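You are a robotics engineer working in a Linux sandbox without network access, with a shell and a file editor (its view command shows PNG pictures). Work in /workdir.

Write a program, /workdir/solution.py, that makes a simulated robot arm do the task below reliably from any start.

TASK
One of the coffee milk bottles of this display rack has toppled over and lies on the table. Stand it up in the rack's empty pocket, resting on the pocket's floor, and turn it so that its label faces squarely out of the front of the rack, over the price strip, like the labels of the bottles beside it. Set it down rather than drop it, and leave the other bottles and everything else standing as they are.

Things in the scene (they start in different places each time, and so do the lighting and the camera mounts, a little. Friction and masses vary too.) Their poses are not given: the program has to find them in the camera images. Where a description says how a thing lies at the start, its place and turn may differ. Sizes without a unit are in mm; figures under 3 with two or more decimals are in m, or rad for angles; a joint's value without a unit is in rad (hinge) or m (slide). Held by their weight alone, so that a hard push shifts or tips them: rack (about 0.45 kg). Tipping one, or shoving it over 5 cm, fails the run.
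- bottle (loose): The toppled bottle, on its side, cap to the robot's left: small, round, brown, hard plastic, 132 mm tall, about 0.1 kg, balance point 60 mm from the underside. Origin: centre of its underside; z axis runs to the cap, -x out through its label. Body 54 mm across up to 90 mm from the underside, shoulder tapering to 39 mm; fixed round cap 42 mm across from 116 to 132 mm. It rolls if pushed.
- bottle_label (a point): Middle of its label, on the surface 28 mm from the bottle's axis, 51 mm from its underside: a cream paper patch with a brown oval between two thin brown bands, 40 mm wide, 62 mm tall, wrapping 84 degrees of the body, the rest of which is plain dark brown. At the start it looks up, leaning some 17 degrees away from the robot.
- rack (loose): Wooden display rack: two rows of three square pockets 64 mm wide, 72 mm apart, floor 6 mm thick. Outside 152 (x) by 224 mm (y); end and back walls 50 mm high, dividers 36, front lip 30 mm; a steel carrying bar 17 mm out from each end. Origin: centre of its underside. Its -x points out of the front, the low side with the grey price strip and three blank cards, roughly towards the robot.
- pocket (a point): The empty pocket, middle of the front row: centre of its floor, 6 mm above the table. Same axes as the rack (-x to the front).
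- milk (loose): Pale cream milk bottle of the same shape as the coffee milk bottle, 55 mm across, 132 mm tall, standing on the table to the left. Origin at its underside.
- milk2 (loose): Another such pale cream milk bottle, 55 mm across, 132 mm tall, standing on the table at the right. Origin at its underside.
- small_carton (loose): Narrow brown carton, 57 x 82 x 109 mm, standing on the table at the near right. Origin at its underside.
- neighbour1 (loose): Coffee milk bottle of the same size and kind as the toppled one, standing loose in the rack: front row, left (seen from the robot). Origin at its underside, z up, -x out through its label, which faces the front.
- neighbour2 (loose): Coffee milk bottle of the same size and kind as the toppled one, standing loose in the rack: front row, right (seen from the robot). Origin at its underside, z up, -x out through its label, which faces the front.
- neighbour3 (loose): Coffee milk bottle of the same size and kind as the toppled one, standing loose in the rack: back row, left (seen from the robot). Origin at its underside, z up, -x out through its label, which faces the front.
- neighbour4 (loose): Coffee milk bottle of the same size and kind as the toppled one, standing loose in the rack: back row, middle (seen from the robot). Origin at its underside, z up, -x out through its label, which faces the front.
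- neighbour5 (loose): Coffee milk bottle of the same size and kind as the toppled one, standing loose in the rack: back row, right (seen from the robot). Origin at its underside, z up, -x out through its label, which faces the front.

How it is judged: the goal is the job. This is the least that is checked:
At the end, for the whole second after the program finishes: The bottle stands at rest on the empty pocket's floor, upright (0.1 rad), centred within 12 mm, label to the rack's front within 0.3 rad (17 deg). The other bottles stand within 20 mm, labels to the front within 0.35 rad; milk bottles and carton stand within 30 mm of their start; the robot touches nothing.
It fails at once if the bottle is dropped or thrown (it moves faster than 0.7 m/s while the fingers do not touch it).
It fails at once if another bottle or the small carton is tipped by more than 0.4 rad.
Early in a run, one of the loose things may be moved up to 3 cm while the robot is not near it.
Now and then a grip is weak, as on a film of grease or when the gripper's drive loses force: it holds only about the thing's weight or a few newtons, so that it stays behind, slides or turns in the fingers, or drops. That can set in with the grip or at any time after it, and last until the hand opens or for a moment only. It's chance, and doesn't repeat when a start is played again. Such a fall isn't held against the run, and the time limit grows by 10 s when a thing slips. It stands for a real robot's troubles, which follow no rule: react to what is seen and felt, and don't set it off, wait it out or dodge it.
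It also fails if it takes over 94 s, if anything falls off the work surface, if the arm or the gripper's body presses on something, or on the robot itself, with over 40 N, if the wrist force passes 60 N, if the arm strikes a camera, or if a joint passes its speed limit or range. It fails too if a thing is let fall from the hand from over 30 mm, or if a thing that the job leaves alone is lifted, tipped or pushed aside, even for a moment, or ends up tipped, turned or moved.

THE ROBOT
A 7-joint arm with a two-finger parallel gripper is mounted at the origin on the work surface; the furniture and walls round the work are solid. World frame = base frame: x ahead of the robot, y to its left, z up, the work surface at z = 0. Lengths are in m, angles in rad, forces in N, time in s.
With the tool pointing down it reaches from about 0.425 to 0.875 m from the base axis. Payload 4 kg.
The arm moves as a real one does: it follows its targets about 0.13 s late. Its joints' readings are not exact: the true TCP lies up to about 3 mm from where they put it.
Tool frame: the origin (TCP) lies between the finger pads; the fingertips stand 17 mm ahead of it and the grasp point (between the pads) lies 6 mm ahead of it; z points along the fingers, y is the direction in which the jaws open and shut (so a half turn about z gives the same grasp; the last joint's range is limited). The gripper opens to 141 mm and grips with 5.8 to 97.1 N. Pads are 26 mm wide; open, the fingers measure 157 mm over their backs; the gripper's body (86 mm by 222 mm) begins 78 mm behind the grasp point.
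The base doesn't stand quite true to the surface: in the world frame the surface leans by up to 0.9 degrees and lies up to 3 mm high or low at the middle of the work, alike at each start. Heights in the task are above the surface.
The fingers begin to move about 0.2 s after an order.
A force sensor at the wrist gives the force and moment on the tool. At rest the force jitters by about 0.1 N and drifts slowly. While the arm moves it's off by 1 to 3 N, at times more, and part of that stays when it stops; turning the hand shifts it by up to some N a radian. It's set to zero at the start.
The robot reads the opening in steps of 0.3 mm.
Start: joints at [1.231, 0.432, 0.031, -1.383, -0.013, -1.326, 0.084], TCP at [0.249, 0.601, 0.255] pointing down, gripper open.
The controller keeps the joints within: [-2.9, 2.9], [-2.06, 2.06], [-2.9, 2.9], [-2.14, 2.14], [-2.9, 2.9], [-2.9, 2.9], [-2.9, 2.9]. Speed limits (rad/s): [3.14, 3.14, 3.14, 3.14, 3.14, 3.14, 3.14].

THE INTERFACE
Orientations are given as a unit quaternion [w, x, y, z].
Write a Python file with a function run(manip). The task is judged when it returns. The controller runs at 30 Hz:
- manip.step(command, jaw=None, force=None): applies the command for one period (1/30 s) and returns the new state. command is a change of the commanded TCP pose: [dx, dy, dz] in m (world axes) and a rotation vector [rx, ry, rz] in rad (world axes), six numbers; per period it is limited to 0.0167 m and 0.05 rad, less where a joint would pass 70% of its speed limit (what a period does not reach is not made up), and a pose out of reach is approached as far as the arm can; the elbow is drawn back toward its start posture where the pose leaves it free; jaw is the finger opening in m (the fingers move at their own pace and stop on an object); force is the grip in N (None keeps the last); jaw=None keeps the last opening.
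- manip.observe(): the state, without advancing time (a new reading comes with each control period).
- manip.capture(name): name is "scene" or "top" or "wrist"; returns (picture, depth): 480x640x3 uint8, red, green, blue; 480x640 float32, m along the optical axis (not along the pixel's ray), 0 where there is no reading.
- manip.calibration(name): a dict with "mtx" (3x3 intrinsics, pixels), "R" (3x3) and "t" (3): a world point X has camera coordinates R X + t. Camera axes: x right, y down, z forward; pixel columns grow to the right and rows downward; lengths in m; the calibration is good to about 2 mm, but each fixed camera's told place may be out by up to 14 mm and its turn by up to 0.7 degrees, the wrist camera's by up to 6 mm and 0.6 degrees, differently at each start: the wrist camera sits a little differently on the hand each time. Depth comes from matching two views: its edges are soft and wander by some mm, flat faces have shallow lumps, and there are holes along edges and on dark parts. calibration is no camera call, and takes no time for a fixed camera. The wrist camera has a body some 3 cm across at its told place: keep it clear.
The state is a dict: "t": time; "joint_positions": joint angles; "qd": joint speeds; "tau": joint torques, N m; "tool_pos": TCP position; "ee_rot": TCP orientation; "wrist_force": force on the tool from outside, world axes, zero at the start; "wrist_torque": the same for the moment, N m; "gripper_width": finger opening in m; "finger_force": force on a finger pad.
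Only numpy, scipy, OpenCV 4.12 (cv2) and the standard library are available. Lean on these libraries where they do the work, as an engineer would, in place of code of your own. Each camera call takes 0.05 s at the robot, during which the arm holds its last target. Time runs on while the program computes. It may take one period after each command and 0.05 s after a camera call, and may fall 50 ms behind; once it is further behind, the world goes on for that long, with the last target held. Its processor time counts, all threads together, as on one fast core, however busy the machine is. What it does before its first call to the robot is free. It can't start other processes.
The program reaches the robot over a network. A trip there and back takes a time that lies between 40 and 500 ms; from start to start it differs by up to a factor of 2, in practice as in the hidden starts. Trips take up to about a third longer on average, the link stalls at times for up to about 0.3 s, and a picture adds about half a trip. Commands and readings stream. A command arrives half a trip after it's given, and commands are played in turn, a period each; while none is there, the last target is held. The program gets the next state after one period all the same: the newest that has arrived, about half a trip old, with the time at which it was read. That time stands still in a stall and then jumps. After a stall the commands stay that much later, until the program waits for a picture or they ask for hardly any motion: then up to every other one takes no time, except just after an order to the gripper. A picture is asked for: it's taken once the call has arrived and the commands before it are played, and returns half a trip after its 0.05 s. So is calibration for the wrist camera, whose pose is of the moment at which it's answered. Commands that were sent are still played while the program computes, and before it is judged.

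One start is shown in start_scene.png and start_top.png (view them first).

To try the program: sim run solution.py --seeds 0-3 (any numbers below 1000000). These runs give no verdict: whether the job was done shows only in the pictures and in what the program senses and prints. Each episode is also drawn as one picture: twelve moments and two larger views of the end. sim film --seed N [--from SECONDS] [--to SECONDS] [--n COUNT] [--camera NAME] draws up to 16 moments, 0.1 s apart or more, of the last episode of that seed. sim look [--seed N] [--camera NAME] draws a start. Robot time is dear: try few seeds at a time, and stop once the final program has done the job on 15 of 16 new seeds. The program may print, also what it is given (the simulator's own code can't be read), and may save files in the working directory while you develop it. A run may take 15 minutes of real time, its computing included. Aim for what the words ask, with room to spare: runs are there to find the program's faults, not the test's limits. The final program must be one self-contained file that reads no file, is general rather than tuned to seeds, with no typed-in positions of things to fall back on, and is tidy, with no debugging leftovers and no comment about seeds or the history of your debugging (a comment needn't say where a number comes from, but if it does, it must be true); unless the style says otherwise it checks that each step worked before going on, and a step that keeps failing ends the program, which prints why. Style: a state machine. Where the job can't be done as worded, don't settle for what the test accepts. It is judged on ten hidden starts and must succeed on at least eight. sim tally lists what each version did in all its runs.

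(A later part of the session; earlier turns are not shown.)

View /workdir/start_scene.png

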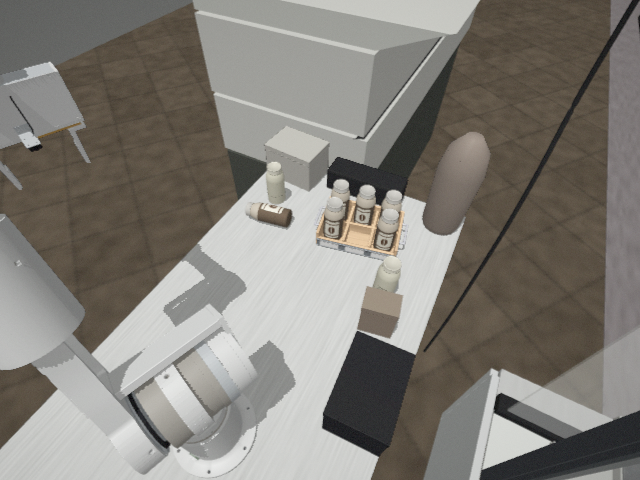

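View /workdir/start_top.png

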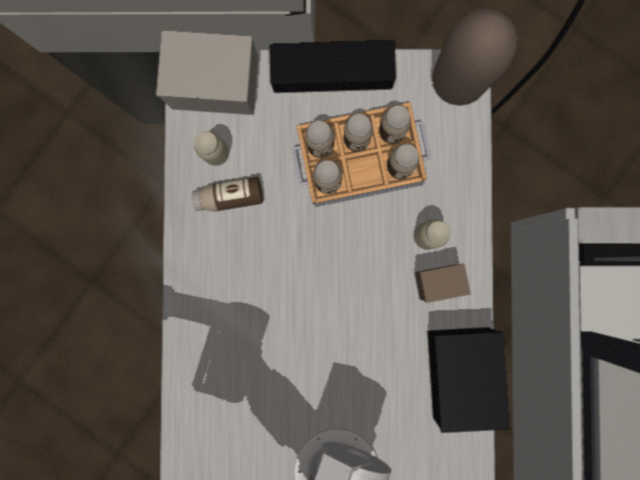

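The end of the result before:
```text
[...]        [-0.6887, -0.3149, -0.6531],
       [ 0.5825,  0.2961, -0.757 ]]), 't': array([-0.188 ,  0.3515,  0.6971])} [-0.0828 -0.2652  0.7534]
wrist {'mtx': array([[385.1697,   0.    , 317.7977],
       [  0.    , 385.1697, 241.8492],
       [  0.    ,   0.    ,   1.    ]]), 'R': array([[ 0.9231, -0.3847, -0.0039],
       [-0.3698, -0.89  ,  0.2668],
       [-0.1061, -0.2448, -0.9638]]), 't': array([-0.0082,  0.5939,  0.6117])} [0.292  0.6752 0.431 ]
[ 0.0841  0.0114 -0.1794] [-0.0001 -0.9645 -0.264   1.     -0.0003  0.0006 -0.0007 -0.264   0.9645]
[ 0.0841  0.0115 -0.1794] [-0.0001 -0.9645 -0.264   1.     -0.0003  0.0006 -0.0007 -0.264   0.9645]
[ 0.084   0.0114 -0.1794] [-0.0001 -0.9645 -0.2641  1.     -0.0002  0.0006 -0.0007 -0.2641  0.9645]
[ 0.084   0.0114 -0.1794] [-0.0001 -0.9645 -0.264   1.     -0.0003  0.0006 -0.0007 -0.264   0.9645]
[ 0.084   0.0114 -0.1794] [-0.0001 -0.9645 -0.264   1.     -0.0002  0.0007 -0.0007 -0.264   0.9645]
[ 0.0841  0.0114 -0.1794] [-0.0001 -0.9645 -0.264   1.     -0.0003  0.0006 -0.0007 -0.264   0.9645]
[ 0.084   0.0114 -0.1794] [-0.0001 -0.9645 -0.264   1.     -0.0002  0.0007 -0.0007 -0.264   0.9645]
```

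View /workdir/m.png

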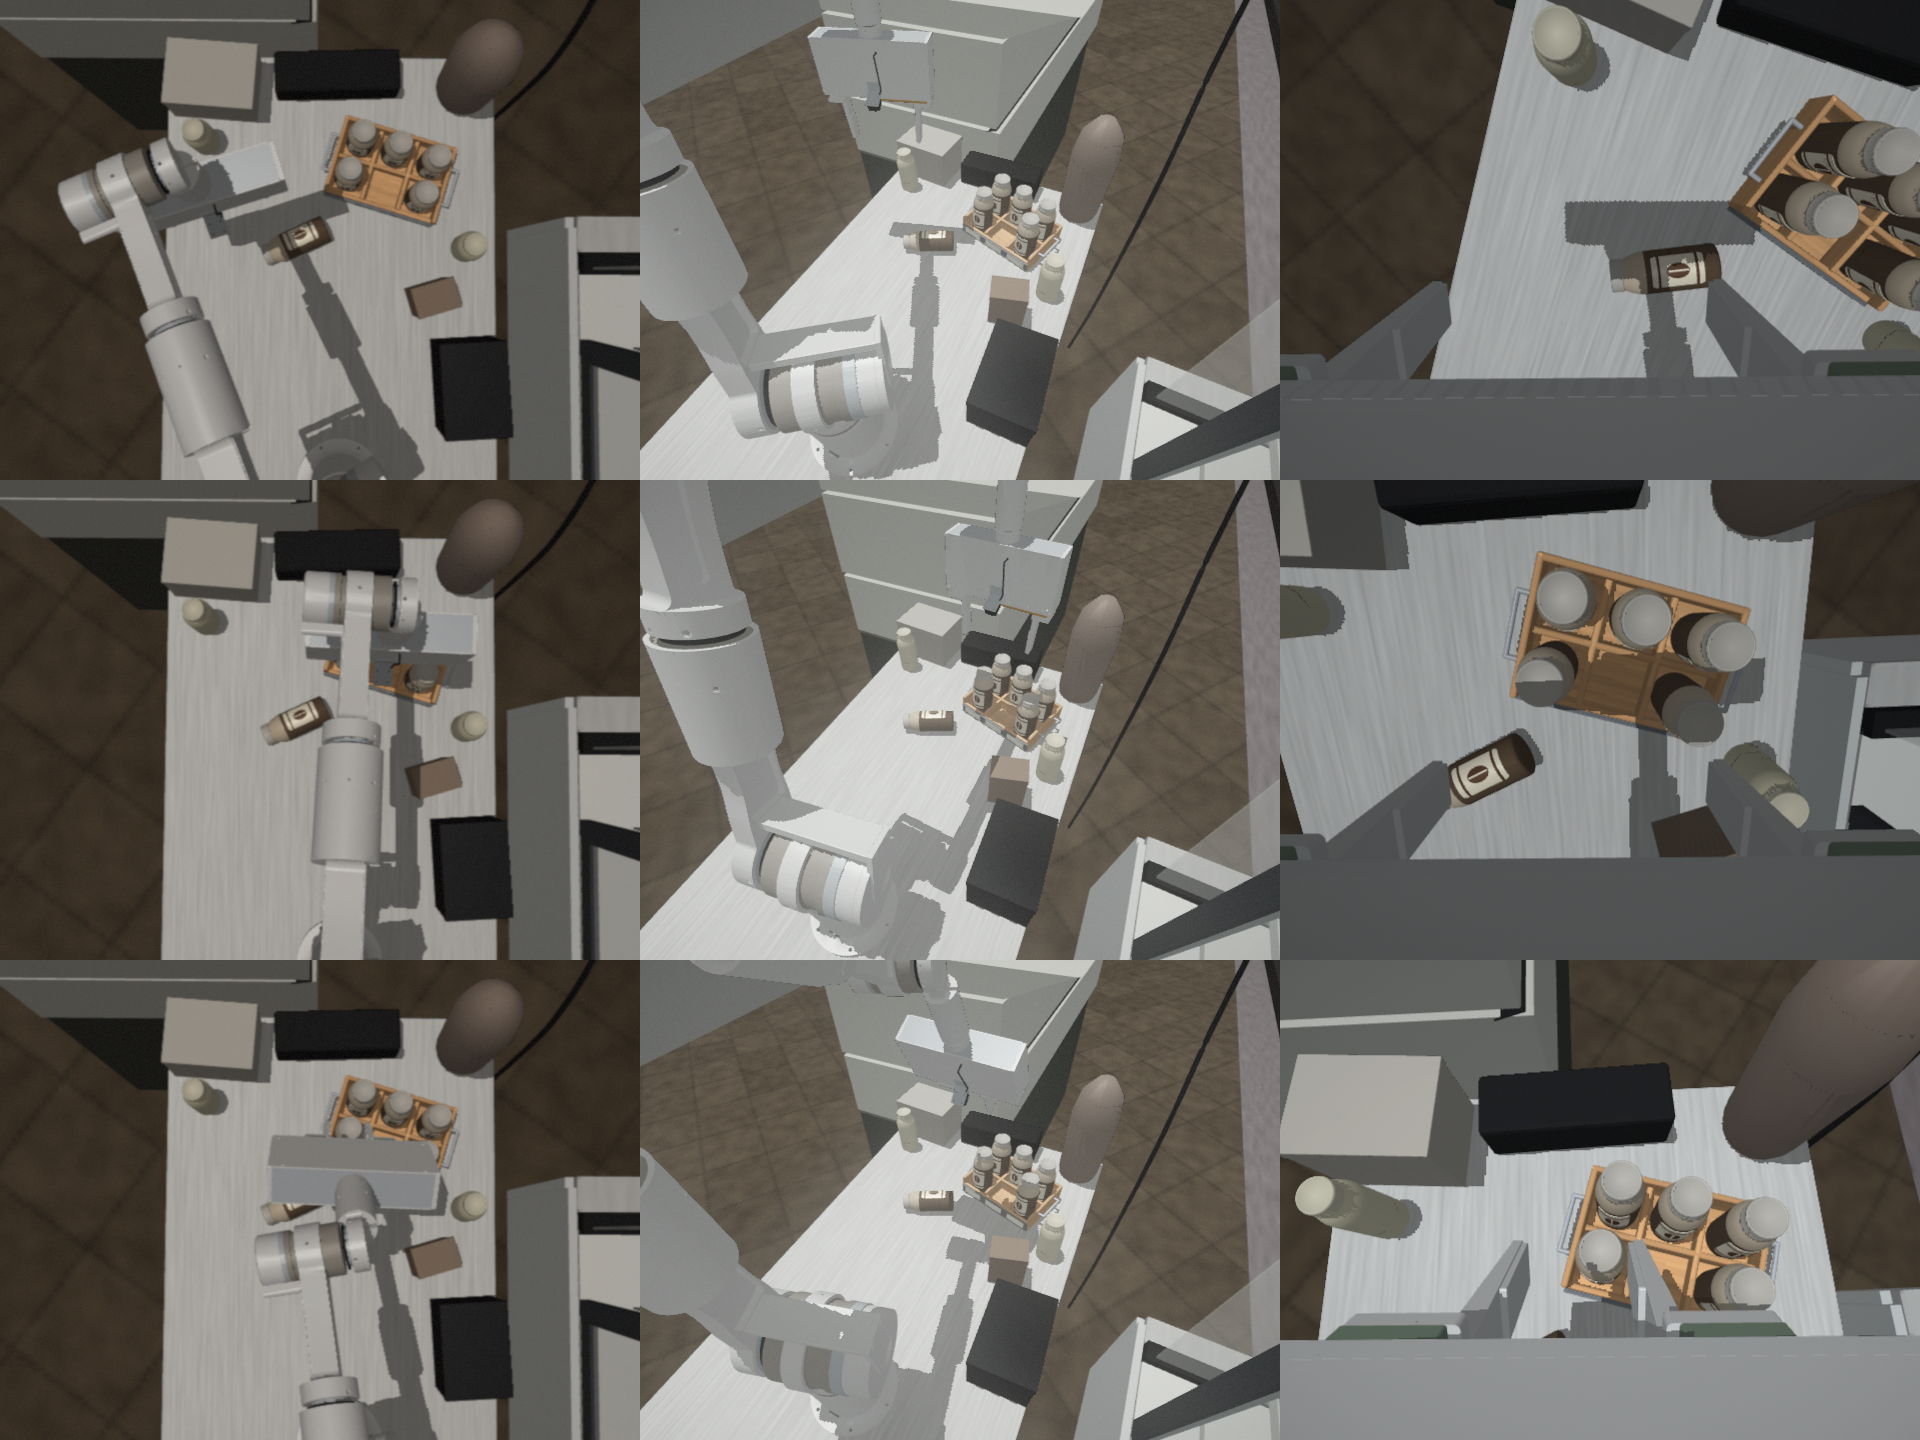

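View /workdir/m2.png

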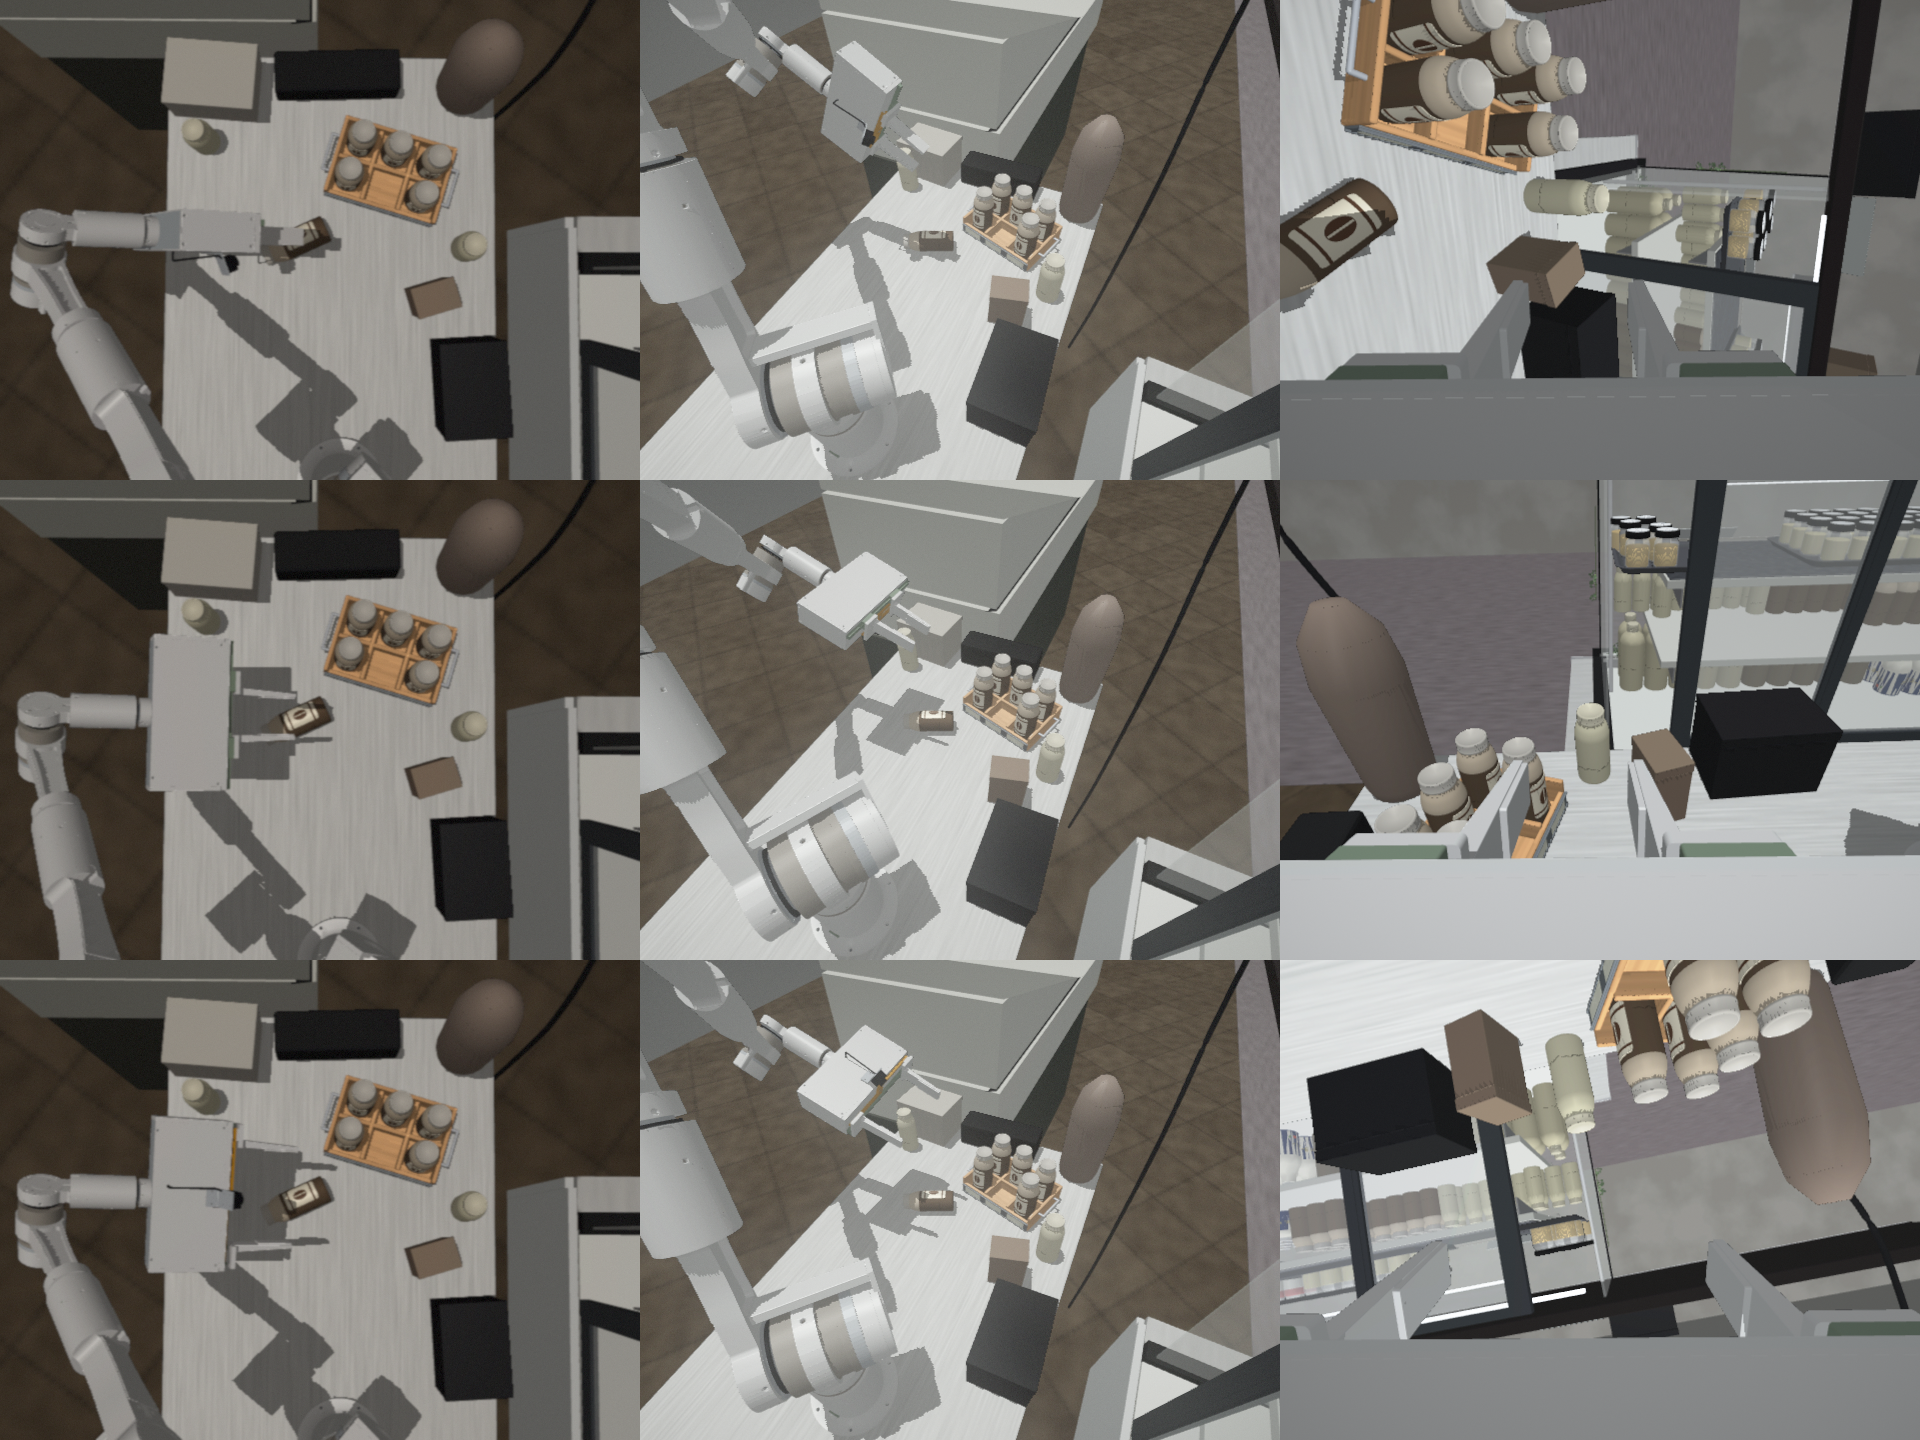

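```bash
cd /workdir; cat > a2.py <<'E'
import pickle,numpy as np,cv2
from scipy.spatial.transform import Rotation as Ro
from scipy.optimize import least_squares
np.set_printoptions(precision=4,suppress=True,linewidth=150)
log,shots=pickle.load(open('data/probe.pkl','rb'))
Q=np.array([l['joint_positions'] for l in log]);P=np.array([l['tool_pos'] for l in log]);R=Ro.from_quat([l['ee_rot'] for l in log],scalar_first=True)
import itertools
def fk(q,ax,off):
    r=Ro.identity(len(q));p=np.zeros((len(q),3));Rs=[]
    for i in range(7):
        Rs.append(r.as_matrix()); r=r*Ro.from_rotvec(q[:,i:i+1]*ax[i])
    Rs.append(r.as_matrix())
    return r,Rs
best=[]
for s in itertools.product([1,-1],repeat=6):
    s=(1,)+s
    ax=[np.array([0,0,1.])*s[i] if i%2==0 else np.array([0,1.,0])*s[i] for i in range(7)]
    r,Rs=fk(Q,ax,0); d=r.inv()*R; e=(d*d.mean().inv()).magnitude().mean(); best.append((e,s,d.mean().as_rotvec()))
best.sort(key=lambda x:x[0]);print(best[:3])
s=best[0][1]
ax=[np.array([0,0,1.])*s[i] if i%2==0 else np.array([0,1.,0])*s[i] for i in range(7)]
r,Rs=fk(Q,ax,0)
A=np.stack([Rs[i][:,:,2] for i in (1,3,5,7)],-1).reshape(-1,4)
x=np.linalg.lstsq(A,P.ravel(),rcond=None)[0];print(x,np.abs(A@x-P.ravel()).max())
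A=np.concatenate([Rs[i] for i in (1,3,5,7)],-1).reshape(-1,12)
x=np.linalg.lstsq(A,P.ravel(),rcond=None)[0];print(x,np.abs(A@x-P.ravel()).max())
def cloud(im,d,c):
    v,u=np.nonzero(d>0);K=c['mtx'];z=d[v,u]
    X=np.stack([(u-K[0,2])/K[0,0]*z,(v-K[1,2])/K[1,1]*z,z],1)
    return (X-c['t'])@c['R'],im[v,u]
# tool-frame views
out=np.full((3*500,1200,3),255,np.uint8)
for k,names in enumerate([('top',),('scene',),('wrist',)]):
  for d in shots[4:6]+shots[3:4]+shots[6:]:
    s=d['s'];Rt=Ro.from_quat(s['ee_rot'],scalar_first=True).as_matrix()
    for n in names:
        X,c=cloud(*d[n]);T=(X-s['tool_pos'])@Rt
        m=(abs(T[:,0])<.12)&(abs(T[:,1])<.125)&(T[:,2]<.03)&(T[:,2]>-.45)
        T=T[m]
        for j in (0,1):
            u=(T[:,2]*1200+560+600*j).astype(int);v=(T[:,j]*1200+250+500*k).astype(int);out[v,u]=0
for x in range(-450,50,50):
  for j in (0,1):cv2.line(out,(int(x*1.2+560+600*j),0),(int(x*1.2+560+600*j),1500),(255,200,200))
for y in range(-100,150,50):
  for k in range(3):cv2.line(out,(0,int(y*1.2+250+500*k)),(1200,int(y*1.2+250+500*k)),(255,200,200))
cv2.imwrite('m.png',out)
def hm(im,d,c):
    H=np.zeros(d.shape);X,_=cloud(im,d,c);H[d>0]=X[:,2]
    o=cv2.applyColorMap(np.clip((H+.02)/.18*255,0,255).astype(np.uint8),cv2.COLORMAP_TURBO);o[d==0]=255;return o
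cv2.imwrite('m2.png',np.vstack([np.hstack([hm(*shots[0]['top']),hm(*shots[0]['scene'])]),np.hstack([hm(*shots[1]['wrist']),hm(*shots[2]['wrist'])])]))
E
python3 a2.py
```

View /workdir/m.png

View /workdir/m2.png

```text
[(np.float64(2.524097894872037e-16), (1, 1, 1, -1, 1, -1, 1), array([0.    , 0.    , 3.1416])), (np.float64(0.24944838378944703), (1, 1, -1, -1, 1, -1, 1), array([ 0.0314,  0.1855, -2.8843])), (np.float64(0.3113799496279045), (1, 1, 1, 1, -1, -1, -1), array([ 3.0085,  0.1953, -0.1745]))]
[0.2089 0.5987 0.4251 0.393 ] 0.05957199741379768
[-0.      0.0725  0.2428  0.     -0.0677  0.5132 -0.     -0.0526  0.4439  0.     -0.      0.3448] 8.326672684688674e-16
```

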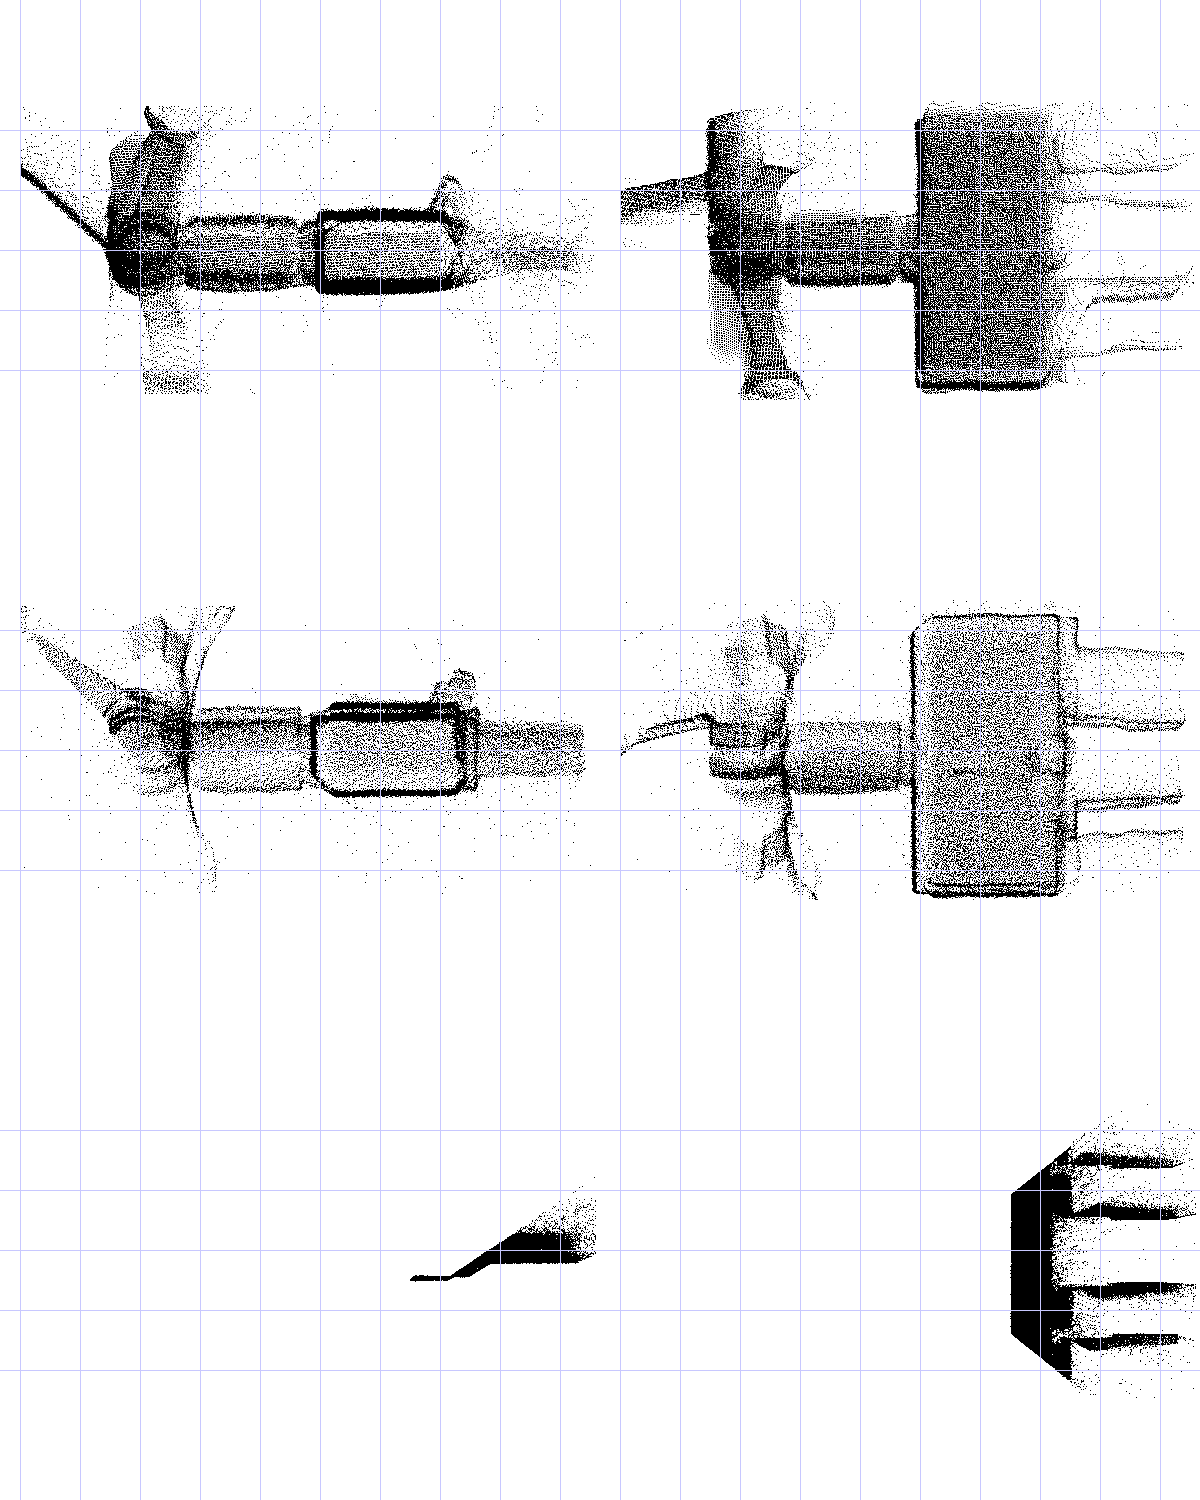

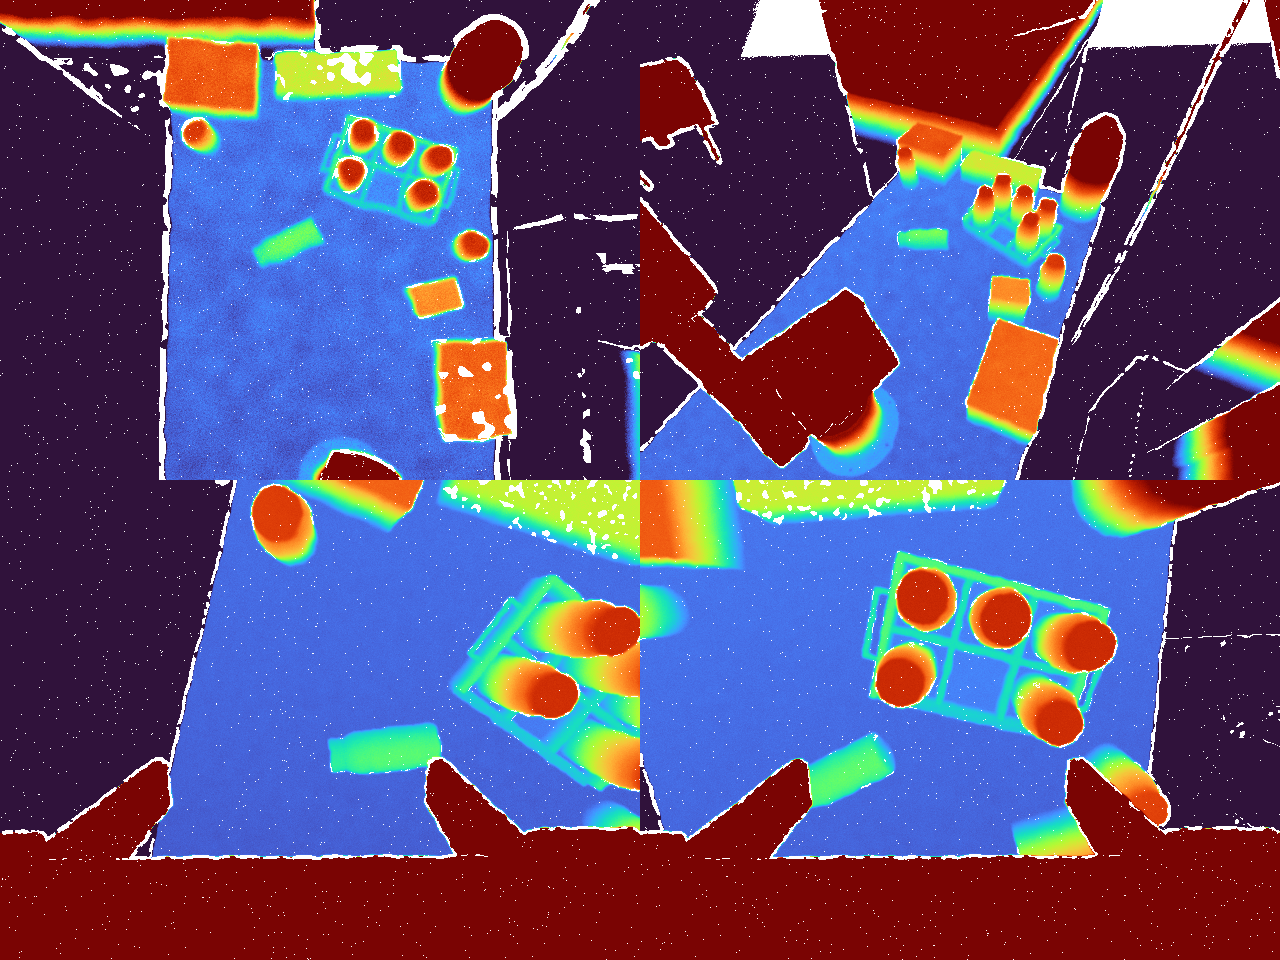

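```bash
cd /workdir; rm pics/look_*; for s in $(seq 6 35); do sim look --seed $s --camera top; done | awk '{print $2}' > looks.txt; python3 -c "
import cv2,numpy as np
I=[cv2.imread(l.strip())[70:350,140:520] for l in open('looks.txt')]
for k,i in enumerate(I): cv2.putText(i,str(k+6),(5,270),0,.7,(0,255,255),2)
cv2.imwrite('m.png',np.vstack([np.hstack(I[k:k+5]) for k in range(0,30,5)]))"
cat > probe2.py <<'E'
import numpy as np, pickle, os, glob
from scipy.spatial.transform import Rotation as Ro
def run(m):
    log=[];d={}
    s=m.observe()
    p=np.array(s['tool_pos']); r=Ro.from_quat(s['ee_rot'],scalar_first=True)
    def shot(n,k):
        d[k]=(*m.capture(n),m.calibration(n),m.observe())
    def go(P,Q,T,**k):
        nonlocal p,r
        p0,r0=p.copy(),r; w=(Q*r0.inv()).as_rotvec(); n=int(T*30)
        for i in range(1,n+16):
            u=min(i/n,1);u=u*u*(3-2*u)
            pn=p0+(np.array(P)-p0)*u; rn=Ro.from_rotvec(w*u)*r0
            c=np.r_[pn-p,(rn*r.inv()).as_rotvec()]; p,r=pn,rn; log.append(dict(m.step(c,**k),cp=p,cr=r.as_matrix()))
    shot('top','top');shot('scene','scene');shot('wrist','w0')
    go([.53,.08,.33],Ro.from_euler('x',np.pi),2.5); shot('wrist','w1')
    pickle.dump((log,d),open('data/p2_%d.pkl'%int(d['top'][0].sum()),'wb'))
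E
sim run probe2.py --seeds 1-6
```

View /workdir/m.png

```text
seed 1: ran (6.86 s)
  peaks (forces smoothed over 0.04 s; joint_speed as a share of its limit): {'wrist_N': 1.41, 'joint_speed': 0.15}
seed 2: ran (6.91 s)
  peaks (forces smoothed over 0.04 s; joint_speed as a share of its limit): {'wrist_N': 1.51, 'joint_speed': 0.17}
seed 3: ran (5.95 s)
  peaks (forces smoothed over 0.04 s; joint_speed as a share of its limit): {'wrist_N': 1.4, 'joint_speed': 0.15}
seed 4: ran (6.51 s)
  peaks (forces smoothed over 0.04 s; joint_speed as a share of its limit): {'wrist_N': 1.38, 'joint_speed': 0.15}
seed 5: ran (6.75 s)
  peaks (forces smoothed over 0.04 s; joint_speed as a share of its limit): {'wrist_N': 1.95, 'joint_speed': 0.15}
seed 6: ran (6.29 s)
  peaks (forces smoothed over 0.04 s; joint_speed as a share of its limit): {'wrist_N': 1.38, 'joint_speed': 0.15}
seed 1 drawn, picture: /workdir/pics/film_7_1.png
seed 2 drawn, picture: /workdir/pics/film_7_2.png
seed 3 drawn, picture: /workdir/pics/film_7_3.png
seed 4 drawn, picture: /workdir/pics/film_7_4.png
seed 5 drawn, picture: /workdir/pics/film_7_5.png
seed 6 drawn, picture: /workdir/pics/film_7_6.png
6 run
```

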